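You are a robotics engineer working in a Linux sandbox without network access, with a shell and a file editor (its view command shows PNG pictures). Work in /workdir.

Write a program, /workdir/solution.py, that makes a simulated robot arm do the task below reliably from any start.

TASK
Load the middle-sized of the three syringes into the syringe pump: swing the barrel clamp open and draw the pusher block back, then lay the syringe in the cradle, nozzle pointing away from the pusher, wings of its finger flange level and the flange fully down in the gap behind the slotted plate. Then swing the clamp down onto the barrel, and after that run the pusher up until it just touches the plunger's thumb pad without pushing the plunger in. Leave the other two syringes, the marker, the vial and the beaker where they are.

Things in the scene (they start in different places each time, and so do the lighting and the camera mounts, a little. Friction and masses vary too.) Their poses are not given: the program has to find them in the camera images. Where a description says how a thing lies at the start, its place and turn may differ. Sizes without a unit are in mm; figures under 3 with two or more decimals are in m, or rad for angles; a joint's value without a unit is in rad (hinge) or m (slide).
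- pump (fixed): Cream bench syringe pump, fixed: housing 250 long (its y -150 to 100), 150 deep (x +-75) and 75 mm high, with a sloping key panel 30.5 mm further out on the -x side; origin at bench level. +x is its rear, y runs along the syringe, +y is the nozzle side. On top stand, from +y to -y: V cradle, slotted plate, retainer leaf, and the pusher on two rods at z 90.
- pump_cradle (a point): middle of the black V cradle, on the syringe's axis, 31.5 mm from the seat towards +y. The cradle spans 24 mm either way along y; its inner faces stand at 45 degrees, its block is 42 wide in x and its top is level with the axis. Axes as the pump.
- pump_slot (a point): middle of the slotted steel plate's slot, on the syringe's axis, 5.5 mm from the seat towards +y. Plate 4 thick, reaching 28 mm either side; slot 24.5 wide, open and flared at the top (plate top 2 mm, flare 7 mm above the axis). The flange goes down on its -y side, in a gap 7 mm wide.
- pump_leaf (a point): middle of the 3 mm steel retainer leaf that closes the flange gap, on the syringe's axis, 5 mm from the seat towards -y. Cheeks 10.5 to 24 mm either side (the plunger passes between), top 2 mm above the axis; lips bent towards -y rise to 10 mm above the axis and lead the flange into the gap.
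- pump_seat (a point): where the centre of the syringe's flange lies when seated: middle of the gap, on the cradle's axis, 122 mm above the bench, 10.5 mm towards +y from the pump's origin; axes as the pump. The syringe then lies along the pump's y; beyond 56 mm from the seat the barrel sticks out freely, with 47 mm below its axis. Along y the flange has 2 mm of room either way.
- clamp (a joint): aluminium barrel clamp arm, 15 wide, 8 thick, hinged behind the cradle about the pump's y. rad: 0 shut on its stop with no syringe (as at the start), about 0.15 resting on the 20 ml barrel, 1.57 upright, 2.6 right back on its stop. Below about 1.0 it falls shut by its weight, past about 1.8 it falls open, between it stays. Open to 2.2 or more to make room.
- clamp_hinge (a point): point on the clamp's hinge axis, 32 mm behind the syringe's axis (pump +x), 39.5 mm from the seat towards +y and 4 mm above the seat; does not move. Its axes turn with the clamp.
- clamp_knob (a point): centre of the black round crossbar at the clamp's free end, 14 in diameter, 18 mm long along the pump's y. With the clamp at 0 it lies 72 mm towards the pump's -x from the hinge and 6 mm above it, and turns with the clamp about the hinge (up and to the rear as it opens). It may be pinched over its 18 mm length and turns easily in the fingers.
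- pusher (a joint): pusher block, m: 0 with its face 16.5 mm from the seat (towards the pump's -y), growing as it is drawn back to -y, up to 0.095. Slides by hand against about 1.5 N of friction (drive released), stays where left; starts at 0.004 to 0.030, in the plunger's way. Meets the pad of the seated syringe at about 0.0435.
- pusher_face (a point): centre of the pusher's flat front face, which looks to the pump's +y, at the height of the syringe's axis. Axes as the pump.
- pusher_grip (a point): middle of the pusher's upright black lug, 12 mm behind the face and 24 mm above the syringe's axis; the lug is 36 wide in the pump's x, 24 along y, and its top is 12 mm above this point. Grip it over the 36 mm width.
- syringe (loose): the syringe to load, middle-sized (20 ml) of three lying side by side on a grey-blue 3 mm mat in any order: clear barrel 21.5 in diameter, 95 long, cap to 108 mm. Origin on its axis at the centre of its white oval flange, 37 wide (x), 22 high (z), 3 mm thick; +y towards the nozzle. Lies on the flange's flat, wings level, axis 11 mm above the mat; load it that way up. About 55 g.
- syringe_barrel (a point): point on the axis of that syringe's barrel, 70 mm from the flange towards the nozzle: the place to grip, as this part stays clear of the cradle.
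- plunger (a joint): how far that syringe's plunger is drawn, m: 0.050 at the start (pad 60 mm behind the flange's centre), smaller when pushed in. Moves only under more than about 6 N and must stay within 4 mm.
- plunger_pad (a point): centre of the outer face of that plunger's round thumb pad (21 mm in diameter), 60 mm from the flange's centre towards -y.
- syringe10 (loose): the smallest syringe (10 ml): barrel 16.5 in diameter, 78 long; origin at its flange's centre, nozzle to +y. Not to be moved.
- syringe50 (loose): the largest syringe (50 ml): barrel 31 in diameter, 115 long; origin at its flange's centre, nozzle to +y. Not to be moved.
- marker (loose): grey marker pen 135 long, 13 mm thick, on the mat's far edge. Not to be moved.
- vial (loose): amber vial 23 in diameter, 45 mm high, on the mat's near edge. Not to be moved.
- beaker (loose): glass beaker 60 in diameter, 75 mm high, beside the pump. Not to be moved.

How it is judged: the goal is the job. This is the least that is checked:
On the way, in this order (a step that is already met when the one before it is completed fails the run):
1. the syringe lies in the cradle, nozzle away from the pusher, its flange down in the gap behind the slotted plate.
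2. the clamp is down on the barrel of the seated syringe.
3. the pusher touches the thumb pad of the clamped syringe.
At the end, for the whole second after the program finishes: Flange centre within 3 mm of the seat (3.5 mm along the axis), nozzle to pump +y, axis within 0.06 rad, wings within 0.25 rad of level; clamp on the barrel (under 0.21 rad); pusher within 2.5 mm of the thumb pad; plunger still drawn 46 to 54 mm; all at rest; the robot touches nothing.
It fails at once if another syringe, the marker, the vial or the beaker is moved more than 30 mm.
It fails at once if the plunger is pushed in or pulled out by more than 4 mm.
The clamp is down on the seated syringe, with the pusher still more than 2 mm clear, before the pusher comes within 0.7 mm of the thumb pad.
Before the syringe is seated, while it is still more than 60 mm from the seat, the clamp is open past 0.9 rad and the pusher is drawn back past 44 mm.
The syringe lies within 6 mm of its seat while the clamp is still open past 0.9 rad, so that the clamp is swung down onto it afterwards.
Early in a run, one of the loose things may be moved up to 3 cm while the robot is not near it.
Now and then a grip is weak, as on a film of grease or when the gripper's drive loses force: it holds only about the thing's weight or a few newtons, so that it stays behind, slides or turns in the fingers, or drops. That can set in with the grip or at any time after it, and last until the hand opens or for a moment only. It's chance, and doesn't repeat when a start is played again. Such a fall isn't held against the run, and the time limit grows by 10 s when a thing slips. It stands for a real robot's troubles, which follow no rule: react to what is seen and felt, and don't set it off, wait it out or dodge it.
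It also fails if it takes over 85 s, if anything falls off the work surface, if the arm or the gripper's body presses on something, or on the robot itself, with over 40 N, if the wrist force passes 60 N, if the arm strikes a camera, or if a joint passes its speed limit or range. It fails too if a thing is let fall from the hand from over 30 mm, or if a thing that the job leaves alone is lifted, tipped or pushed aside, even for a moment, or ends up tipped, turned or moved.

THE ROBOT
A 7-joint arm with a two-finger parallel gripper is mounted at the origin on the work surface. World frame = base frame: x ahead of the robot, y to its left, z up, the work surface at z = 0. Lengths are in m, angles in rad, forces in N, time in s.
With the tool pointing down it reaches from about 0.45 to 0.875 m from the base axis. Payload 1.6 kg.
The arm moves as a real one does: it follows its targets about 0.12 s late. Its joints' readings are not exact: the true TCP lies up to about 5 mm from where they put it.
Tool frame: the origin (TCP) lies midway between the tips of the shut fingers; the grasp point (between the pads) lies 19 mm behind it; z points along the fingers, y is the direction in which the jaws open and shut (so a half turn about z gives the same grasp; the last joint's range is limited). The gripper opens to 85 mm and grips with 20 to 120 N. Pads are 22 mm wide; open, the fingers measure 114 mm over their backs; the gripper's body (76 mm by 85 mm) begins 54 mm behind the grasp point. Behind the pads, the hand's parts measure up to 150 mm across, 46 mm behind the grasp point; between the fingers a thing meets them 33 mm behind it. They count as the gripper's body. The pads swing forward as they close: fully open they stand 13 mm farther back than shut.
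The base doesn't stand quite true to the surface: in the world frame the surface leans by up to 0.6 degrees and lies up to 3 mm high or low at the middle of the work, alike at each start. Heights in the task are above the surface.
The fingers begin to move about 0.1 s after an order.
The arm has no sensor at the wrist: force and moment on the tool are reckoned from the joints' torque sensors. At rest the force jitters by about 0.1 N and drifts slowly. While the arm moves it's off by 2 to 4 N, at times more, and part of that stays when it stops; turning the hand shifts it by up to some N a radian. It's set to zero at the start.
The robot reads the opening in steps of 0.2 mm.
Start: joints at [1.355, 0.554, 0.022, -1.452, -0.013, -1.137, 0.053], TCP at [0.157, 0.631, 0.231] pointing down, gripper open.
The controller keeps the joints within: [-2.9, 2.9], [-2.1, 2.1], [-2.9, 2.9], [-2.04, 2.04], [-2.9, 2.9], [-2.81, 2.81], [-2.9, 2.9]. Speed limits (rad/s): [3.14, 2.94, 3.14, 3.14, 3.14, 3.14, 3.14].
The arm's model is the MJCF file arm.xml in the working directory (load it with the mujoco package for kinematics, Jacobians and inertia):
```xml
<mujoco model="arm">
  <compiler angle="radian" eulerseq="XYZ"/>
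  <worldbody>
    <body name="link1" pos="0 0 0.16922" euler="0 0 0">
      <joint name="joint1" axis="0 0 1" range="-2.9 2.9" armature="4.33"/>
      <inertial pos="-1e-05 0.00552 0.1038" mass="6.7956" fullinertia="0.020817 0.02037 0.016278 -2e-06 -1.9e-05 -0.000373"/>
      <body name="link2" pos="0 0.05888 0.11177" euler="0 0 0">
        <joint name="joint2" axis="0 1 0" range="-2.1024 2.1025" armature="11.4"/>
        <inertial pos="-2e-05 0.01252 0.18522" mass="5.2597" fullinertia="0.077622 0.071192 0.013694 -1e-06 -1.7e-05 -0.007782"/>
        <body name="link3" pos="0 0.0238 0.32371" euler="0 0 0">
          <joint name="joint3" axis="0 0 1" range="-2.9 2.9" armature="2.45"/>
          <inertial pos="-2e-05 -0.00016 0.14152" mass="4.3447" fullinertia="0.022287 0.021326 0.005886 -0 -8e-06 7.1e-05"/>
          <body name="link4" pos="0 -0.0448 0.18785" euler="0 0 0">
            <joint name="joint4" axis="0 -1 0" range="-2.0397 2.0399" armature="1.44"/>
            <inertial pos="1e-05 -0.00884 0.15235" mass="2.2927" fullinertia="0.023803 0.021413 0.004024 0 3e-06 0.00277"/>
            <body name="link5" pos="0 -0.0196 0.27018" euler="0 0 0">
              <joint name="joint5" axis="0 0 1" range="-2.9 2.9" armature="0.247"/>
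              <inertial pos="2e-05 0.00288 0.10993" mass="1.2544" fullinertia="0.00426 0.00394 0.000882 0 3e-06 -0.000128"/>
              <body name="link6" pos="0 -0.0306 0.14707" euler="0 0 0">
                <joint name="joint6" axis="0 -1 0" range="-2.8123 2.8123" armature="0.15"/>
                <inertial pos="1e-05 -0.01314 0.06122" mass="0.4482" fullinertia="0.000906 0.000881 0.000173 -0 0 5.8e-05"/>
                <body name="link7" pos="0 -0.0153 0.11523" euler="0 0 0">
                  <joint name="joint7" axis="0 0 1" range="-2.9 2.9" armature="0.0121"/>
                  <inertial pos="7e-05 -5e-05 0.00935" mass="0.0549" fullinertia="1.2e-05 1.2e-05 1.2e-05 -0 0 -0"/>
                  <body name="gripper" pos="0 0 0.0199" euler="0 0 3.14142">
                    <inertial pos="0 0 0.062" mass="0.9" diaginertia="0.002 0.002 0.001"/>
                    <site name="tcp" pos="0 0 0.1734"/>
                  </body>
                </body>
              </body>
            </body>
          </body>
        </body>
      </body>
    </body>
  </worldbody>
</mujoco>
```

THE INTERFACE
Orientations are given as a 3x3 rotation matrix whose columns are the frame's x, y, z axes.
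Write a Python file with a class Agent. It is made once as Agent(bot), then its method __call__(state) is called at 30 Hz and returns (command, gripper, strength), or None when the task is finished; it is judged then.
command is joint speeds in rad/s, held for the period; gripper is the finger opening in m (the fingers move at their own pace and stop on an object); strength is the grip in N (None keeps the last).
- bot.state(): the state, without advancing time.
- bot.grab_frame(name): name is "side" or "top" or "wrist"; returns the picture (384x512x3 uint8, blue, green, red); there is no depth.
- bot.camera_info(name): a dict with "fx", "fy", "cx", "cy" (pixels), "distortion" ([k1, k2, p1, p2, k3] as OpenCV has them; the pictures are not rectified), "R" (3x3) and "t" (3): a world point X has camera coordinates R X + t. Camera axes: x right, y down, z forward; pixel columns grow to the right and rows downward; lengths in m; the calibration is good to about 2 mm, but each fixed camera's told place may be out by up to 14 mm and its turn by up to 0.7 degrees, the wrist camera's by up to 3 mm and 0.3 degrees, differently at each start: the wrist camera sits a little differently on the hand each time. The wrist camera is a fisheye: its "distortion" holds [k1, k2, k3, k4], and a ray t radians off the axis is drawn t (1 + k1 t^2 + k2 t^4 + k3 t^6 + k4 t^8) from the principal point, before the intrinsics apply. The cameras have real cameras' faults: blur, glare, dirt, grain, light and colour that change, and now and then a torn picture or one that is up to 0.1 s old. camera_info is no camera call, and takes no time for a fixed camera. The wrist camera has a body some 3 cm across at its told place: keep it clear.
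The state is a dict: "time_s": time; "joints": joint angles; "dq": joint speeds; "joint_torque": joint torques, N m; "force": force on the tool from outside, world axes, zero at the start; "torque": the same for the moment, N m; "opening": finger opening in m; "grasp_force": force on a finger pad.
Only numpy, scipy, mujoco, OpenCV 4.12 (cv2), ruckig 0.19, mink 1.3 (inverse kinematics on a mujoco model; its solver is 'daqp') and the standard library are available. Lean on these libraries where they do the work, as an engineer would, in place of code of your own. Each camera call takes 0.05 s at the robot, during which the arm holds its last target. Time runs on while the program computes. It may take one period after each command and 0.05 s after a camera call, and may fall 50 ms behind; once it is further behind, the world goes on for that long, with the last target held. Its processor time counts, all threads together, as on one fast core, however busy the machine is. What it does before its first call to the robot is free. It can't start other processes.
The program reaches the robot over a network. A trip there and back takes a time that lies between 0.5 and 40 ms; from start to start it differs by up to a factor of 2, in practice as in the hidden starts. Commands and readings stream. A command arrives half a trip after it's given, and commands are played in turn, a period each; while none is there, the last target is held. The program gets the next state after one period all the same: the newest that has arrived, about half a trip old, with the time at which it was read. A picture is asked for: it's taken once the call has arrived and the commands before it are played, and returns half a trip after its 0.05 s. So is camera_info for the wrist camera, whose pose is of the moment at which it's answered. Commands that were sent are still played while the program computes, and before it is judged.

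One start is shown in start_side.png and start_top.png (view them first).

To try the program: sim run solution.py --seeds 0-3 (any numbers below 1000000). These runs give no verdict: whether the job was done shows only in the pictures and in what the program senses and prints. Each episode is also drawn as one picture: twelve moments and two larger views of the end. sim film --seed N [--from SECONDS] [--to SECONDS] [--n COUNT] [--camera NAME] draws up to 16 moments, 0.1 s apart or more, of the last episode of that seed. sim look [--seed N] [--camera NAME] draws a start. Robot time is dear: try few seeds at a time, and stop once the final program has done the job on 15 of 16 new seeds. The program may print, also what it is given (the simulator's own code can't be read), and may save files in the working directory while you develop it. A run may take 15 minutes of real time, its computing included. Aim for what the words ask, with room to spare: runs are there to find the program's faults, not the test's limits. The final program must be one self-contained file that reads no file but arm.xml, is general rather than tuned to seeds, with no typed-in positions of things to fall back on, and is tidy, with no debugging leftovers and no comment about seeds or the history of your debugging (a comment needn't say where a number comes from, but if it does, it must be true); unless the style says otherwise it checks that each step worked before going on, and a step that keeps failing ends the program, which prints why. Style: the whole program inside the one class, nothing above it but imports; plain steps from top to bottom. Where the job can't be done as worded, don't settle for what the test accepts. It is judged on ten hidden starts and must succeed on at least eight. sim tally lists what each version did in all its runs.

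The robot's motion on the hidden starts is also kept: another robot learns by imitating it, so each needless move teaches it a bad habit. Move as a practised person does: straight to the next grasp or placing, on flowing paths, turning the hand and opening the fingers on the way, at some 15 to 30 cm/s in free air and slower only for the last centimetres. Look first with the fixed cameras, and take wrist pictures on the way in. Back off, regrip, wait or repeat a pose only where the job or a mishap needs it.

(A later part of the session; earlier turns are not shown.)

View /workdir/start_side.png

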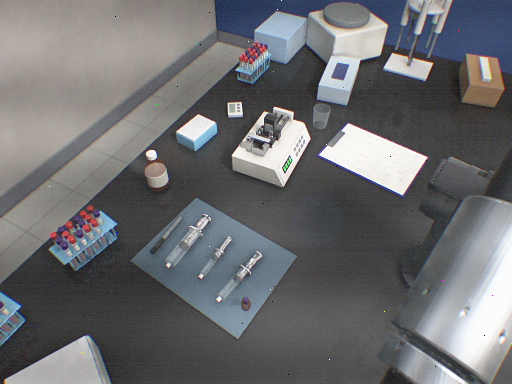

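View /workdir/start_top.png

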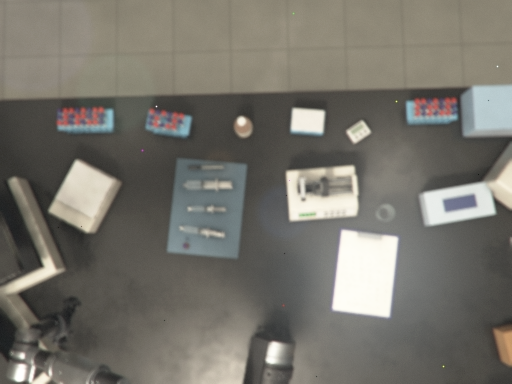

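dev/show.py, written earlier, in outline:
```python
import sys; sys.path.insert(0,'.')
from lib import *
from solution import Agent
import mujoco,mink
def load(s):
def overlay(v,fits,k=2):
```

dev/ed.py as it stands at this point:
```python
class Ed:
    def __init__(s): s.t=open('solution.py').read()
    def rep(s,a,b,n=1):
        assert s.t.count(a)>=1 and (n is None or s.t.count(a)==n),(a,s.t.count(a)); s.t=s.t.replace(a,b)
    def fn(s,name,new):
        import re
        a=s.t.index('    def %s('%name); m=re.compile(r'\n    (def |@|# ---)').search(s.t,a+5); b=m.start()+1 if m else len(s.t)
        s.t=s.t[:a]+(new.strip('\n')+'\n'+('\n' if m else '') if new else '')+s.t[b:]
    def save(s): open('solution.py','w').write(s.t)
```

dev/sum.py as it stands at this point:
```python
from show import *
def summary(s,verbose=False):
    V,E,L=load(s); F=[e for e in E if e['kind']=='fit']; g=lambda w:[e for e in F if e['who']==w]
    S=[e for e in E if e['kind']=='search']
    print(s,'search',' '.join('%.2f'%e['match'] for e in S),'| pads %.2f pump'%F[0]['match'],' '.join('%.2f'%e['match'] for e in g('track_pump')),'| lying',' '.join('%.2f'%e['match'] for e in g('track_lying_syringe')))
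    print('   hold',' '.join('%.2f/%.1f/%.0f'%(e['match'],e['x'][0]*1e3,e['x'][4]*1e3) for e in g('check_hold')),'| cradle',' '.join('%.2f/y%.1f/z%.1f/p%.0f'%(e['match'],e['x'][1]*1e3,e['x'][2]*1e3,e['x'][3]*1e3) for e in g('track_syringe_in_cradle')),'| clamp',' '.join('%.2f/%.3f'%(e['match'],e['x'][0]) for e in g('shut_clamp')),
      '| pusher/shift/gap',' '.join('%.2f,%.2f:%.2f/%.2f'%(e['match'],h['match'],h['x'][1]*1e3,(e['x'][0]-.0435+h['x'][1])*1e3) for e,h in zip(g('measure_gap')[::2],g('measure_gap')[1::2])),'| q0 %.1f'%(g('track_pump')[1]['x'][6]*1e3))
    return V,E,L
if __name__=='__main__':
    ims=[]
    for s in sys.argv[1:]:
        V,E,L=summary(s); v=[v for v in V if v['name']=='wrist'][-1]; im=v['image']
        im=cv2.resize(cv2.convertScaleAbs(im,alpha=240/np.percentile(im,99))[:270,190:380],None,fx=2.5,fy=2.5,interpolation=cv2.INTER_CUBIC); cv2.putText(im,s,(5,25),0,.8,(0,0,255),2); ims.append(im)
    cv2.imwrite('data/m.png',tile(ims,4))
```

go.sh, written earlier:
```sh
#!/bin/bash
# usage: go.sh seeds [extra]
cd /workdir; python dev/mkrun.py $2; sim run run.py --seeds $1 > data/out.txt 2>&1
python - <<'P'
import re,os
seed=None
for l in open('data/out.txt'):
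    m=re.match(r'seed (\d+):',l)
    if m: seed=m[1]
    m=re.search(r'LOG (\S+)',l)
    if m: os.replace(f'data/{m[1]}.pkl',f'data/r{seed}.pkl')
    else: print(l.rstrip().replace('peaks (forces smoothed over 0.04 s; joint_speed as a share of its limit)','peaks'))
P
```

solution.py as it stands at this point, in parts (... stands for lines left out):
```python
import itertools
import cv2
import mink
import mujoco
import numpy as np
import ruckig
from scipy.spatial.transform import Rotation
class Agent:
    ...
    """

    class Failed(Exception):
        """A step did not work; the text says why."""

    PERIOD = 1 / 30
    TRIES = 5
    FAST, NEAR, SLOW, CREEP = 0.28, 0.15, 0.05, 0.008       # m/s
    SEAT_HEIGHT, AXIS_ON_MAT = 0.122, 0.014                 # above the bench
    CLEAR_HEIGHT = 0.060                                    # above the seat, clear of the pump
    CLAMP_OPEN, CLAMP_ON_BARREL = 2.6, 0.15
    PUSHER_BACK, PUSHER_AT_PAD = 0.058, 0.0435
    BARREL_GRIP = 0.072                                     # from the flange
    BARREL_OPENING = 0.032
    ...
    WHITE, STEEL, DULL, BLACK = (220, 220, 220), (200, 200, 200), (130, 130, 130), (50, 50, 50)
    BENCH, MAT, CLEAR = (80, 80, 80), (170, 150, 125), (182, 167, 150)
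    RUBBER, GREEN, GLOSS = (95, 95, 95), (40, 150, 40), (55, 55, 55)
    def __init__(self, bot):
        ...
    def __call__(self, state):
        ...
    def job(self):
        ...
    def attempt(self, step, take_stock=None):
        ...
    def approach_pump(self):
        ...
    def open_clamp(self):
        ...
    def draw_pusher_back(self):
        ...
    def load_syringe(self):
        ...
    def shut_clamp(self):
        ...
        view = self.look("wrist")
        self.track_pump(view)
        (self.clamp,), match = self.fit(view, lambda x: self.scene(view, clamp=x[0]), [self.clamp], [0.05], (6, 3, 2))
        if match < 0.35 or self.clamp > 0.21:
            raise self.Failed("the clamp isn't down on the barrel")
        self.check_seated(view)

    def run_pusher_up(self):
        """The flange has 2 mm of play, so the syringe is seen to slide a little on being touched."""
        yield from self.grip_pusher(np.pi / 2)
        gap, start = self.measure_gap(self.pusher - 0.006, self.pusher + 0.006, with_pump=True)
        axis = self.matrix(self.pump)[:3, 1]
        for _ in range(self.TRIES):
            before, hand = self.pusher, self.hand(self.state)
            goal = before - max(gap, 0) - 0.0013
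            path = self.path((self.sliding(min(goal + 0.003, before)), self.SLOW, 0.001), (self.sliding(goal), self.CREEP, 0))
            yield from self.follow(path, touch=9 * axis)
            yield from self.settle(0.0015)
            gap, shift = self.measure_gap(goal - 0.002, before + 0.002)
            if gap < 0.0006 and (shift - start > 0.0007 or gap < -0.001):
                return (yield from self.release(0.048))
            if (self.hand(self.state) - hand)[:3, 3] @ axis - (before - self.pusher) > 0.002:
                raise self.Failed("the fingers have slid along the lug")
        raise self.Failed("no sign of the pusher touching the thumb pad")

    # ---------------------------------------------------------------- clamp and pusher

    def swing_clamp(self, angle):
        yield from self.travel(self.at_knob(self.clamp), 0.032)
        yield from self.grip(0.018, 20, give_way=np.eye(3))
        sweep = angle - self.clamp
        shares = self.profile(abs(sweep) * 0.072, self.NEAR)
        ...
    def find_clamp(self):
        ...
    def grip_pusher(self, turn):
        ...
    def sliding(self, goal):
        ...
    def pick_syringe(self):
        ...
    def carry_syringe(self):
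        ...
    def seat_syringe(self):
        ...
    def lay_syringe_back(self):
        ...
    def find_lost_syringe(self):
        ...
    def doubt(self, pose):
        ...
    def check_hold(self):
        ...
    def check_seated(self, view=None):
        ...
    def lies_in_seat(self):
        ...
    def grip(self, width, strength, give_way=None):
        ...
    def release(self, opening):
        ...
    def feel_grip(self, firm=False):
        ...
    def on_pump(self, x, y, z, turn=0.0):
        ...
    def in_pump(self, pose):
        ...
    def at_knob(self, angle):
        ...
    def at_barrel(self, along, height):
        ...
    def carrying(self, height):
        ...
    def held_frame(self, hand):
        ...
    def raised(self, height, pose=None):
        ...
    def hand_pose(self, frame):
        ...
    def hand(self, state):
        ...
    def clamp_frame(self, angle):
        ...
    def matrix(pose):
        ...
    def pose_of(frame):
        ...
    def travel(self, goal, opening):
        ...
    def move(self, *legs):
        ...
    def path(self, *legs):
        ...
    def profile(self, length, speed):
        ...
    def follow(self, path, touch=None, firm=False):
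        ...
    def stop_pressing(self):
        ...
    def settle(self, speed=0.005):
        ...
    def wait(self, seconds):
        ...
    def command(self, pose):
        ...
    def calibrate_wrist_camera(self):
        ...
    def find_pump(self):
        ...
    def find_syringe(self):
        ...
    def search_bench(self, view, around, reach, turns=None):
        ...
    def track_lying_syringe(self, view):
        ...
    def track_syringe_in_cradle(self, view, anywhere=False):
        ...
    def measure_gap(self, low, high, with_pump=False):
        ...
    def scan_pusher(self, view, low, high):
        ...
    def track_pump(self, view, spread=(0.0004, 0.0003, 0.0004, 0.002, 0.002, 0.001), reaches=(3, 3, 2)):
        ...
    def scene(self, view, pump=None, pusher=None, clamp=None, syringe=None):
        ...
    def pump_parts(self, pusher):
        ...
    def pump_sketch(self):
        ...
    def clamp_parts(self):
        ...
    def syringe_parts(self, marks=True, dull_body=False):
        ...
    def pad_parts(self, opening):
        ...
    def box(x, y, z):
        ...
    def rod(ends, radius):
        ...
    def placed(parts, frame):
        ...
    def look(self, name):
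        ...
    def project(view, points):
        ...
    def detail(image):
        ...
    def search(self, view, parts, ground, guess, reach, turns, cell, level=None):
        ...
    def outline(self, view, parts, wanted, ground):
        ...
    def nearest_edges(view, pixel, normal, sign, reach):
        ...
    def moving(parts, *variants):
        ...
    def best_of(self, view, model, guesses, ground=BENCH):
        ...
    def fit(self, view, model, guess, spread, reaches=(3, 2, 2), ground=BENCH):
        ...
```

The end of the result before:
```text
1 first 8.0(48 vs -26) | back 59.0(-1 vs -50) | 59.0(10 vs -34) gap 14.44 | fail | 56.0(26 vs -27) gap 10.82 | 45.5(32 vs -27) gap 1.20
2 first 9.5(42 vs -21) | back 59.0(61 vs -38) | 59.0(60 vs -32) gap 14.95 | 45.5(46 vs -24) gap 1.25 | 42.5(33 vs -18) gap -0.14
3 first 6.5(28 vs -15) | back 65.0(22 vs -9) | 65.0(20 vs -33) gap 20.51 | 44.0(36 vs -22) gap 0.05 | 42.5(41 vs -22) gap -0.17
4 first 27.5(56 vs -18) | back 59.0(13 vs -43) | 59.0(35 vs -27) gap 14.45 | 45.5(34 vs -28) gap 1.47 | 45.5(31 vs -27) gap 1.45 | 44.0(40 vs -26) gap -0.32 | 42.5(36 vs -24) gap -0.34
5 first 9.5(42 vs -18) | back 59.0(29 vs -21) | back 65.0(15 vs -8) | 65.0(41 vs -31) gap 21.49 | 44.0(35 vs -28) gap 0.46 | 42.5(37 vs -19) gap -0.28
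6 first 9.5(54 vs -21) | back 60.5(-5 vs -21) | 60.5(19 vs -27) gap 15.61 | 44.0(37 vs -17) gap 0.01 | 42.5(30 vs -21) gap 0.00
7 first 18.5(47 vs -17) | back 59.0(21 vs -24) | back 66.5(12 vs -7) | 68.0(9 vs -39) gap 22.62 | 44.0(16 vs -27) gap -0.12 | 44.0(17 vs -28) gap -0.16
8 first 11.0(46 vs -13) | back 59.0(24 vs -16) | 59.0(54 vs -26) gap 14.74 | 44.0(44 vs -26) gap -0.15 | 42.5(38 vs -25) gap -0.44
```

```bash
cd /workdir; cat > dev/inject.sh <<'E'
#!/bin/bash
# inject.sh seed stage delay duration opening spoof
cat > /workdir/dev/x.py <<P
_B2=Agent
class Agent(_B2):
    _t0=None; _done=False; _good=None
    def __call__(s,st):
        on=s._t0 is not None and not s._done and st['time_s']>s._t0+$3
        if on and $6 and st['opening']>0.016: st=dict(st,opening=s._good['opening'],grasp_force=s._good['grasp_force'])
        elif not on: s._good=st
        r=super().__call__(st)
        if r is None: return r
        if s._t0 is None and '$2' in s._log[-1][3]: s._t0=st['time_s']; print('inject at',s._t0+$3)
        if on:
            if st['time_s']>s._t0+$3+$4 or r[1]>0: s._done=True
            else: return r[0],$5,r[2]
        return r
P
/workdir/dev/go.sh $1 dev/x.py
E
chmod +x dev/inject.sh; time dev/inject.sh 20 carry_syringe 1.3 99 0.0213 False; python dev/show.py 20 | cut -c1-150 | tail -n +12
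```

```text
seed 20: ran (37.93 s, 1.71 s of it while the program computed)
  peaks: {'wrist_N': 12.57, 'joint_speed': 0.68}
  printed:
    inject at 17.025
    20.4 s, load syringe: the grip has gone weak.
    Done: the syringe is seated and clamped, and the pusher touches its thumb pad.
seed 20 drawn, picture: /workdir/pics/film_27_20.png
1 run
5 11.6 draw_pusher_back fit track_pump [ 563.8 -128.9  123.    -3.3    9.1   19.    59.4] 0.79 cpu 0.020
6 11.8 find_syringe search search_bench [ 478.9  237.6   14.     0.     0.  2948.4] 0.69 cpu 0.029
7 14.4 <genexpr> search track_lying_syringe [ 468.4  244.7   14.     0.     0.  2948.4] 0.53 cpu 0.049
7 14.4 <genexpr> fit track_lying_syringe [ 467.9  245.1   14.    -0.3    0.1 2931.8] 0.81 cpu 0.024
8 16.2 check_hold fit check_hold [0.2 0.2 0.1 2.1 4.5 6.1] 0.86 cpu 0.024
9 17.8 lay_syringe_back best lay_syringe_back [160.   6.   0.] 0.00 cpu 0.189
10 21.8 <genexpr> search track_lying_syringe [ 467.7  243.6   14.     0.     0.  2938.7] 0.52 cpu 0.048
10 21.8 <genexpr> fit track_lying_syringe [ 468.4  243.9   13.9   -0.6    0.2 2932.5] 0.80 cpu 0.024
10 21.8 <genexpr> fit track_lying_syringe [ 468.4  243.8   14.1   -0.2    0.1 2932.5] 0.76 cpu 0.016
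11 23.6 check_hold fit check_hold [0.3 0.2 0.1 2.1 3.9 5.8] 0.86 cpu 0.026
12 26.0 check_hold fit check_hold [-0.  -0.   0.1  0.8  7.9 -0.7] 0.82 cpu 0.023
13 27.1 check_seated best track_syringe_in_cradle [ 0. -1.  0.  0.  0.  0.] 0.00 cpu 0.043
13 27.1 check_seated fit track_syringe_in_cradle [ 0.5 -0.7  0.2  3.1  3.7  1.6] 0.86 cpu 0.028
14 31.4 shut_clamp fit track_pump [ 564.2 -128.5  123.    -3.8    8.6   19.1   59.1] 0.88 cpu 0.024
14 31.4 shut_clamp fit shut_clamp [154.6] 0.71 cpu 0.016
14 31.4 shut_clamp best track_syringe_in_cradle [ 0. -1.  0.  0.  0.  0.] 0.00 cpu 0.044
14 31.4 shut_clamp fit track_syringe_in_cradle [-0.2 -0.8  0.8 -5.4 -4.   0.7] 0.79 cpu 0.032
15 33.8 measure_gap best scan_pusher [59.1] 0.00 cpu 0.055
15 33.8 measure_gap fit track_pump [ 563.6 -128.5  122.8   -4.6    9.5   19.2   59.7] 0.86 cpu 0.024
15 33.8 measure_gap fit measure_gap [59.7] 0.73 cpu 0.020
15 33.8 measure_gap best measure_gap [ 0. -1.] 0.00 cpu 0.040
15 33.8 measure_gap fit measure_gap [-0.  -1.1] 0.85 cpu 0.016
16 34.8 measure_gap best scan_pusher [44.3] 0.00 cpu 0.080
16 34.8 measure_gap fit measure_gap [44.3] 0.73 cpu 0.016
16 34.8 measure_gap best measure_gap [ 0. -1.] 0.00 cpu 0.040
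16 34.8 measure_gap fit measure_gap [-0.  -1.2] 0.74 cpu 0.024
17 35.6 measure_gap best scan_pusher [42.5] 0.00 cpu 0.032
17 35.6 measure_gap fit measure_gap [42.3] 0.73 cpu 0.024
17 35.6 measure_gap best measure_gap [0. 1.] 0.00 cpu 0.048
17 35.6 measure_gap fit measure_gap [0.  0.8] 0.70 cpu 0.020

real	1m4.984s
user	0m0.073s
sys	0m0.034s
```

```bash
cd /workdir; sim film --seed 20 --from 17 --to 20.6 --n 12; cat > dev/t6.py <<'E'
from show import *
for s in sys.argv[1:]:
    V,E,L=load(s)
    ax=A.matrix(V[-1]['mem']['pump'])[:3,1]; o=V[-1]['mem']['pump'][:3]
    print(' '.join('%.2f:%.1f/%.1f:%.1f'%(st['time_s'],(p[:3]-o)@ax*1000,(A.hand(st)[:3,3]-o)@ax*1000,st['force']@ax) for st,p,_,n in L if n.startswith('run_pusher_up') and 'grip_p' not in n))
E
python dev/t6.py 20
```

View /workdir/data/m.png

```text
picture: /workdir/pics/part_1_20.png
33.69:-87.6/-88.2:-0.4 33.88:-87.4/-88.2:-0.4 33.92:-86.9/-88.2:-0.4 33.95:-86.0/-88.1:-0.5 33.98:-84.7/-88.2:-0.5 34.02:-83.2/-88.2:-0.8 34.05:-81.5/-88.2:-1.4 34.08:-79.7/-88.0:-2.7 34.12:-77.8/-87.5:-3.6 34.15:-76.0/-86.5:-3.3 34.18:-74.5/-85.2:-2.5 34.22:-73.5/-83.6:-3.0 34.25:-72.8/-81.9:-2.8 34.28:-72.4/-80.2:-1.4 34.32:-72.2/-78.5:-2.2 34.35:-71.9/-77.2:-2.2 34.38:-71.6/-76.0:-1.6 34.42:-71.4/-75.2:-1.7 34.45:-71.2/-74.6:-2.0 34.48:-71.2/-74.0:-1.9 34.52:-71.2/-73.6:-1.8 34.55:-71.2/-73.3:-2.8 34.58:-71.2/-73.1:-2.1 34.62:-71.2/-72.9:-1.9 34.65:-71.2/-72.9:-2.2 34.68:-71.2/-72.9:-2.4 34.72:-71.2/-72.9:-2.5 34.91:-71.0/-72.9:-2.8 34.94:-70.8/-72.9:-2.8 34.98:-70.5/-72.9:-2.8 35.01:-70.2/-72.9:-2.7 35.04:-70.0/-72.9:-3.8 35.08:-69.9/-72.8:-4.3 35.11:-69.9/-72.6:-4.4 35.14:-69.9/-72.4:-4.2 35.17:-69.9/-72.2:-5.0 35.21:-69.9/-72.0:-4.6 35.24:-69.9/-71.8:-4.5 35.27:-69.9/-71.6:-4.7 35.31:-69.9/-71.5:-4.2 35.34:-69.9/-71.4:-4.4 35.38:-69.9/-71.3:-4.9 35.41:-69.9/-71.1:-4.6 35.44:-69.9/-71.0:-4.5 35.48:-69.9/-70.9:-4.5 35.51:-69.9/-70.9:-4.6 35.54:-69.9/-70.9:-4.5 35.72:-69.9/-70.8:-4.8 35.75:-69.9/-70.7:-4.9 35.78:-69.9/-70.7:-4.9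 35.82:-69.9/-70.7:-4.9 35.85:-69.9/-70.7:-2.1 35.88:-69.9/-70.3:-2.3
```

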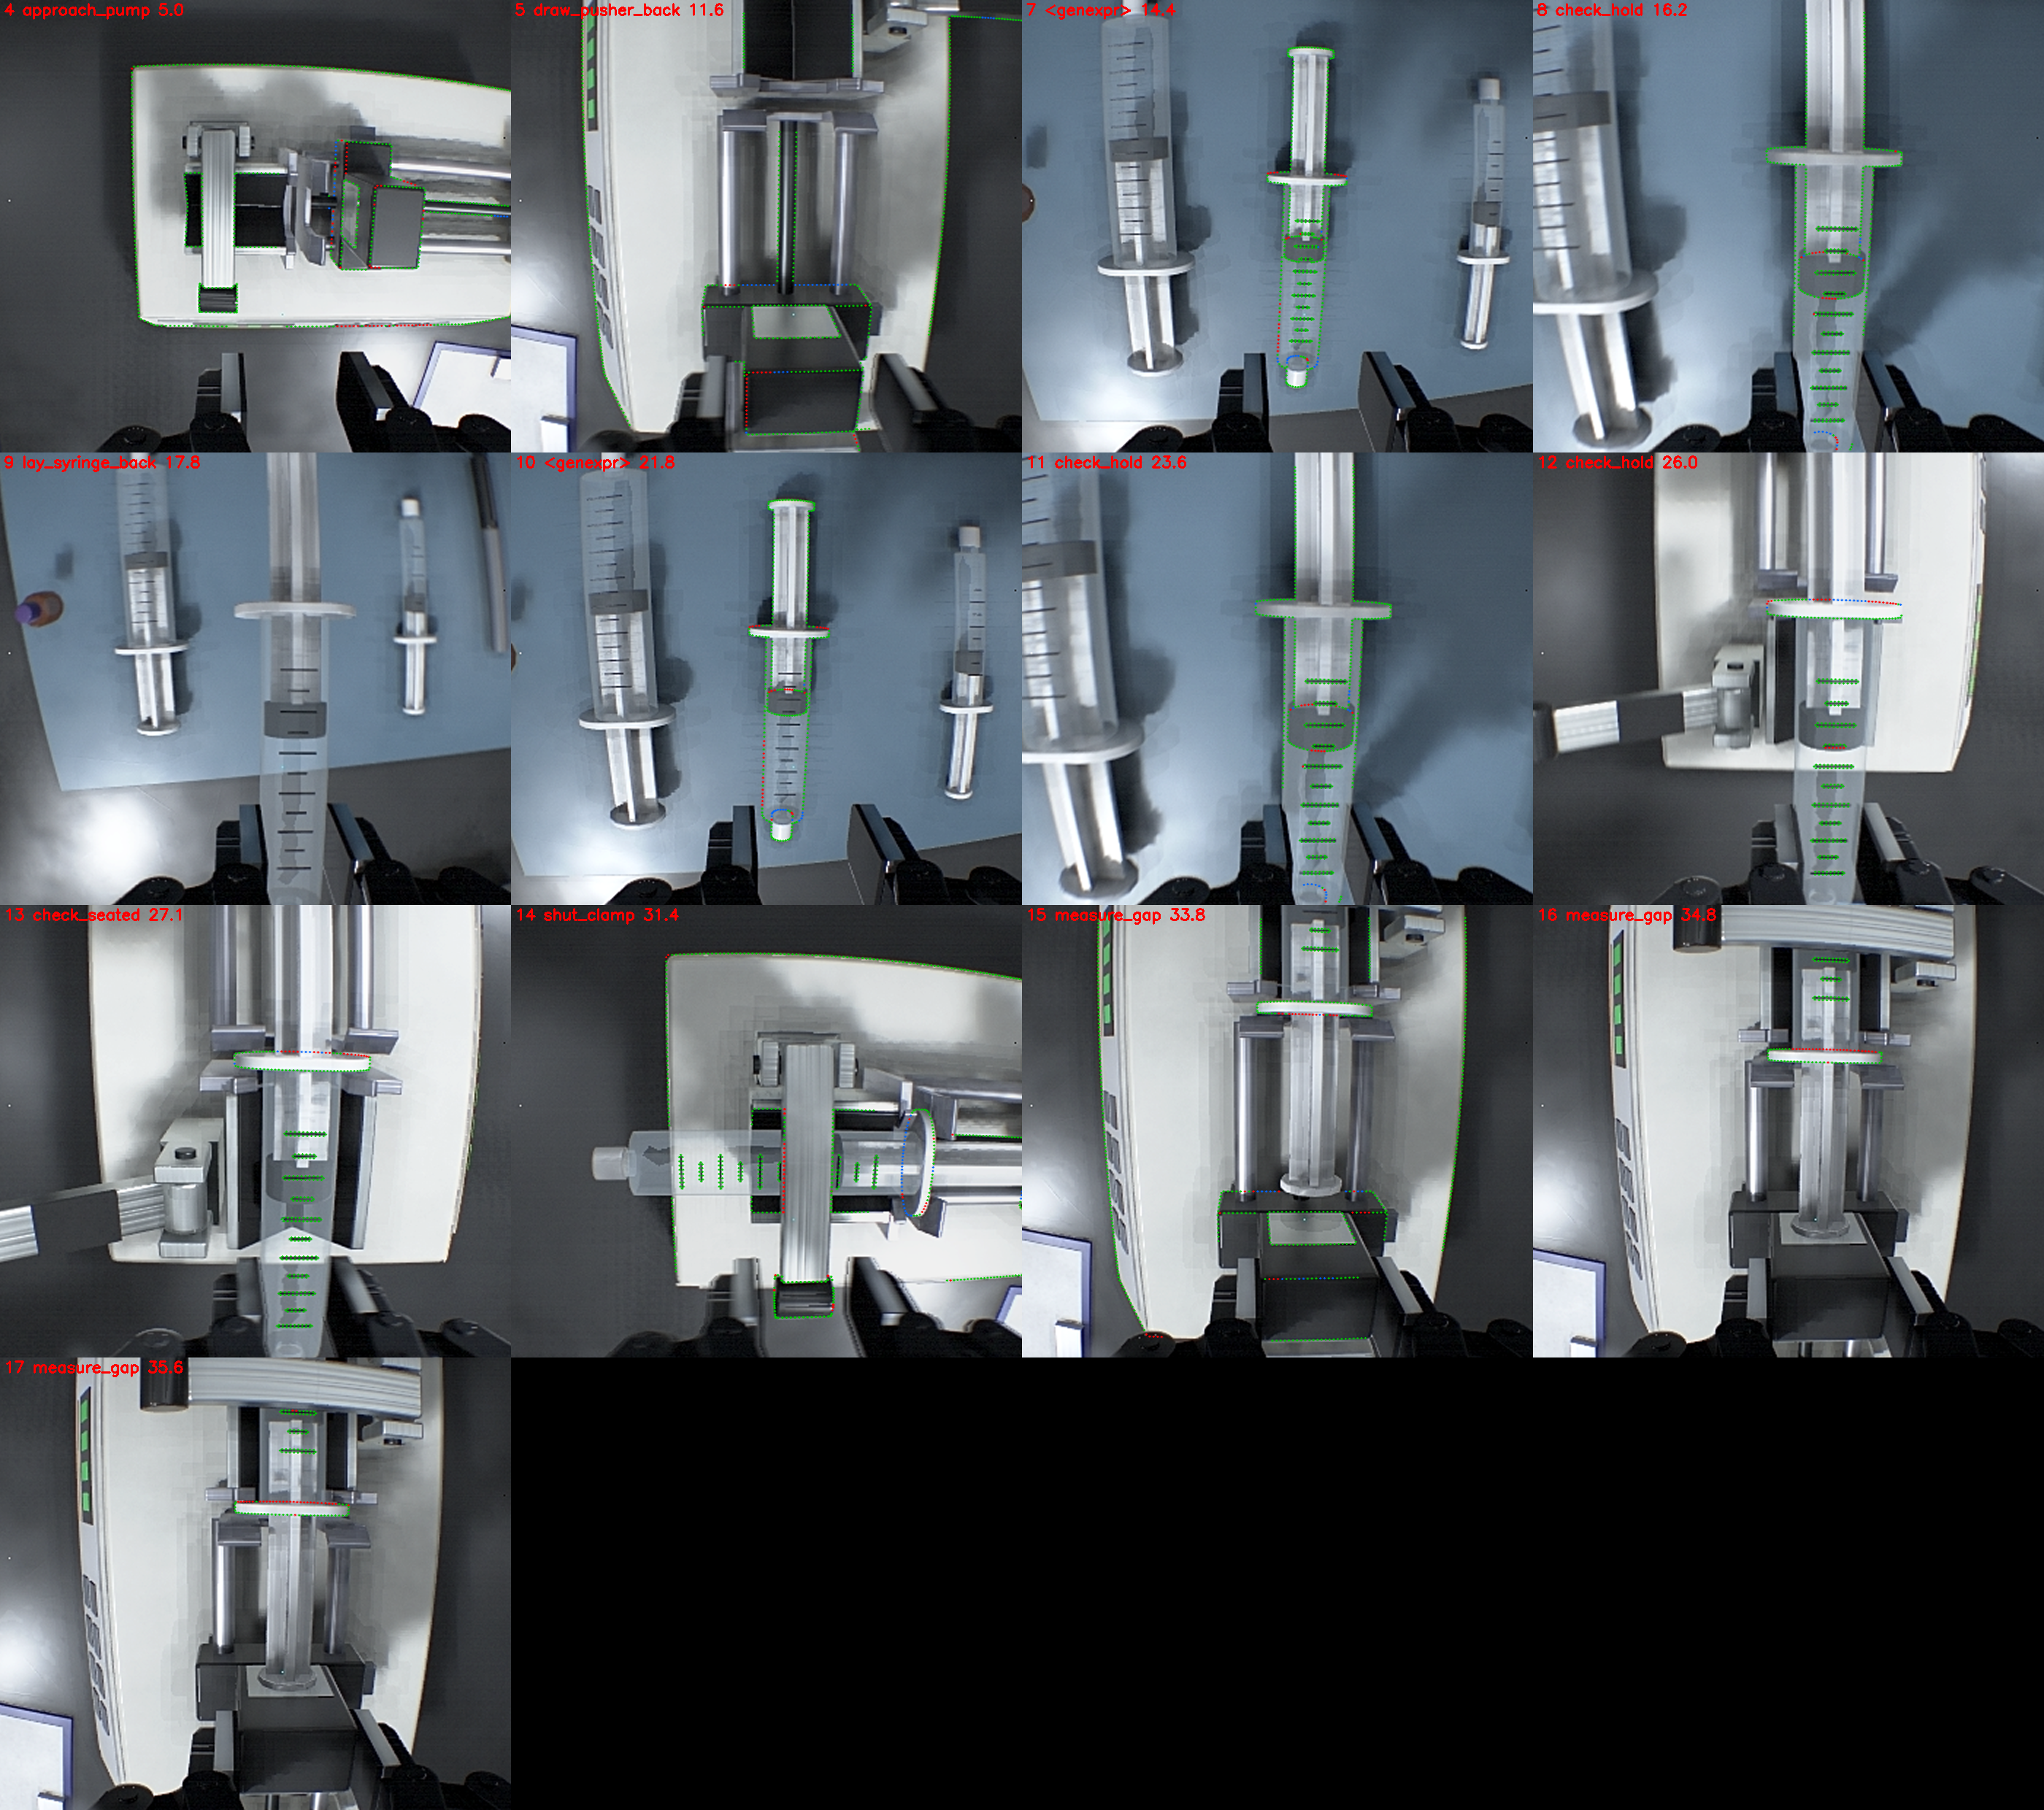

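```bash
cd /workdir; cat > dev/e3.py <<'E'
from ed import Ed
e=Ed()
e.fn('run_pusher_up','''
    def run_pusher_up(self):
        """The flange has 2 mm of play, so the syringe is seen to slide a little on being touched."""
        yield from self.grip_pusher(np.pi / 2)
        gap, start = self.measure_gap(self.pusher - 0.006, self.pusher + 0.006, with_pump=True)
        axis = self.matrix(self.pump)[:3, 1]
        for _ in range(self.TRIES):
            before, hand, way = self.pusher, self.hand(self.state), max(gap, 0) + 0.0002
            gone = lambda: (self.hand(self.state) - hand)[:3, 3] @ axis
            path = self.path((self.sliding(before - max(way - 0.0025, 0)), self.SLOW, 0.0005),
                             (self.sliding(before - way - 0.003), self.CREEP, 0))
            yield from self.follow(path, touch=9 * axis, until=lambda: gone() > way)
            yield from self.settle(0.002)
            gap, shift = self.measure_gap(before - gone() - 0.002, before + 0.002)
            if gap < 0.0006 and (shift - start > 0.0005 or gap < -0.0008):
                return (yield from self.release(0.048))
            if gone() - (before - self.pusher) > 0.002:
                raise self.Failed("the fingers have slid along the lug")
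        raise self.Failed("no sign of the pusher touching the thumb pad")
''')
e.fn('follow','''
    def follow(self, path, touch=None, until=None, firm=False):
        """Follows a path while feeling for knocks and slips.

        It ends early once the hand exerts the force 'touch', or once until() is true.
        """
        unloaded = np.mean(self.forces[-5:], axis=0)
        for pose in path:
            step = pose - self.pose
            yield self.command(pose)
            if np.linalg.norm(self.state["force"] - np.median(self.forces[-15:], axis=0)) > 25:
                self.stop_pressing()
                raise self.Failed("the hand has run into something")
            if touch is not None and (unloaded - self.state["force"]) @ touch > touch @ touch:
                return self.stop_pressing()
            if until and until():
                return
            try:
                self.feel_grip(firm)
            except self.Failed:
                for share in (0.8, 0.6, 0.4, 0.2):      # brake
                    yield self.command(self.pose + share * step)
                raise
''')
e.rep('0.05, 0.008 ','0.05, 0.006 ')
e.save()
E
python dev/e3.py; dev/inject.sh 21 carry_syringe 1.6 99 0.0215 True; python dev/sum.py 21; python dev/t6.py 21;  python dev/show.py 21 >/dev/null
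```

View /workdir/data/m.png

```text
seed 21: ran (34.6 s, 1.57 s of it while the program computed)
  peaks: {'wrist_N': 15.26, 'joint_speed': 0.69}
  printed:
    inject at 17.700000000000003
    16.9 s, load syringe: the grip has gone weak.
    Done: the syringe is seated and clamped, and the pusher touches its thumb pad.
seed 21 drawn, picture: /workdir/pics/film_28_21.png
1 run
21 search 0.65 0.59 0.40 0.51 0.43 0.58 0.41 0.57 0.59 | pads 0.83 pump 0.83 0.80 0.62 0.80 0.84 | lying 0.85 0.85 0.83
   hold 0.88/-0.3/6 0.89/-0.3/16 | cradle 0.92/y-0.5/z-1.2/p17 0.82/y-0.9/z0.6/p-5 | clamp 0.82/0.146 | pusher/shift/gap 0.69,0.84:-0.80/14.84 0.63,0.82:0.34/-0.26 | q0 10.9
30.29:-87.4/-87.8:2.7 30.52:-87.3/-87.7:2.4 30.56:-86.8/-87.8:2.4 30.59:-85.9/-87.7:2.4 30.62:-84.6/-87.7:2.4 30.66:-83.1/-87.7:2.4 30.69:-81.4/-87.7:1.9 30.73:-79.7/-87.7:-0.8 30.76:-78.1/-87.3:-0.7 30.79:-76.6/-86.5:-1.4 30.82:-75.4/-85.3:-1.9 30.86:-74.6/-83.9:-2.9 30.89:-74.2/-82.4:-2.7 30.93:-74.0/-80.8:-2.1 30.96:-73.8/-79.5:-2.0 30.99:-73.6/-78.3:-2.2 31.02:-73.4/-77.5:-2.0 31.06:-73.2/-77.0:-1.9 31.09:-73.0/-76.6:-2.4 31.12:-72.8/-76.4:-2.5 31.16:-72.6/-76.1:-2.4 31.19:-72.4/-76.0:-2.4 31.23:-72.2/-75.8:-2.5 31.26:-72.0/-75.6:-2.0 31.29:-71.8/-75.4:-2.3 31.32:-71.6/-75.3:-1.7 31.36:-71.4/-75.0:-1.1 31.39:-71.2/-74.9:-1.2 31.43:-71.0/-74.7:-1.3 31.46:-70.8/-74.5:-1.5 31.49:-70.6/-74.3:-1.4 31.52:-70.4/-74.1:-1.7 31.56:-70.2/-73.8:-2.4 31.59:-70.0/-73.6:-2.3 31.62:-69.8/-73.3:-2.6 31.66:-69.6/-73.1:-3.4 31.69:-69.4/-72.9:-4.7 31.73:-69.4/-72.8:-4.8 31.76:-69.4/-72.5:-4.8 31.79:-69.4/-72.3:-4.4 31.82:-69.4/-72.1:-4.5 31.86:-69.4/-72.0:-4.3 31.89:-69.4/-71.8:-4.6 31.93:-69.4/-71.7:-4.5 31.96:-69.4/-71.6:-4.6 31.99:-69.4/-71.6:-4.5 32.02:-69.4/-71.6:-4.8 32.38:-69.4/-71.4:-4.8 32.42:-69.4/-71.4:-4.7 32.45:-69.4/-71.4:-4.7 32.48:-69.4/-71.4:-4.6 32.52:-69.4/-71.4:-1.3 32.55:-69.4/-71.2:-1.0
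```

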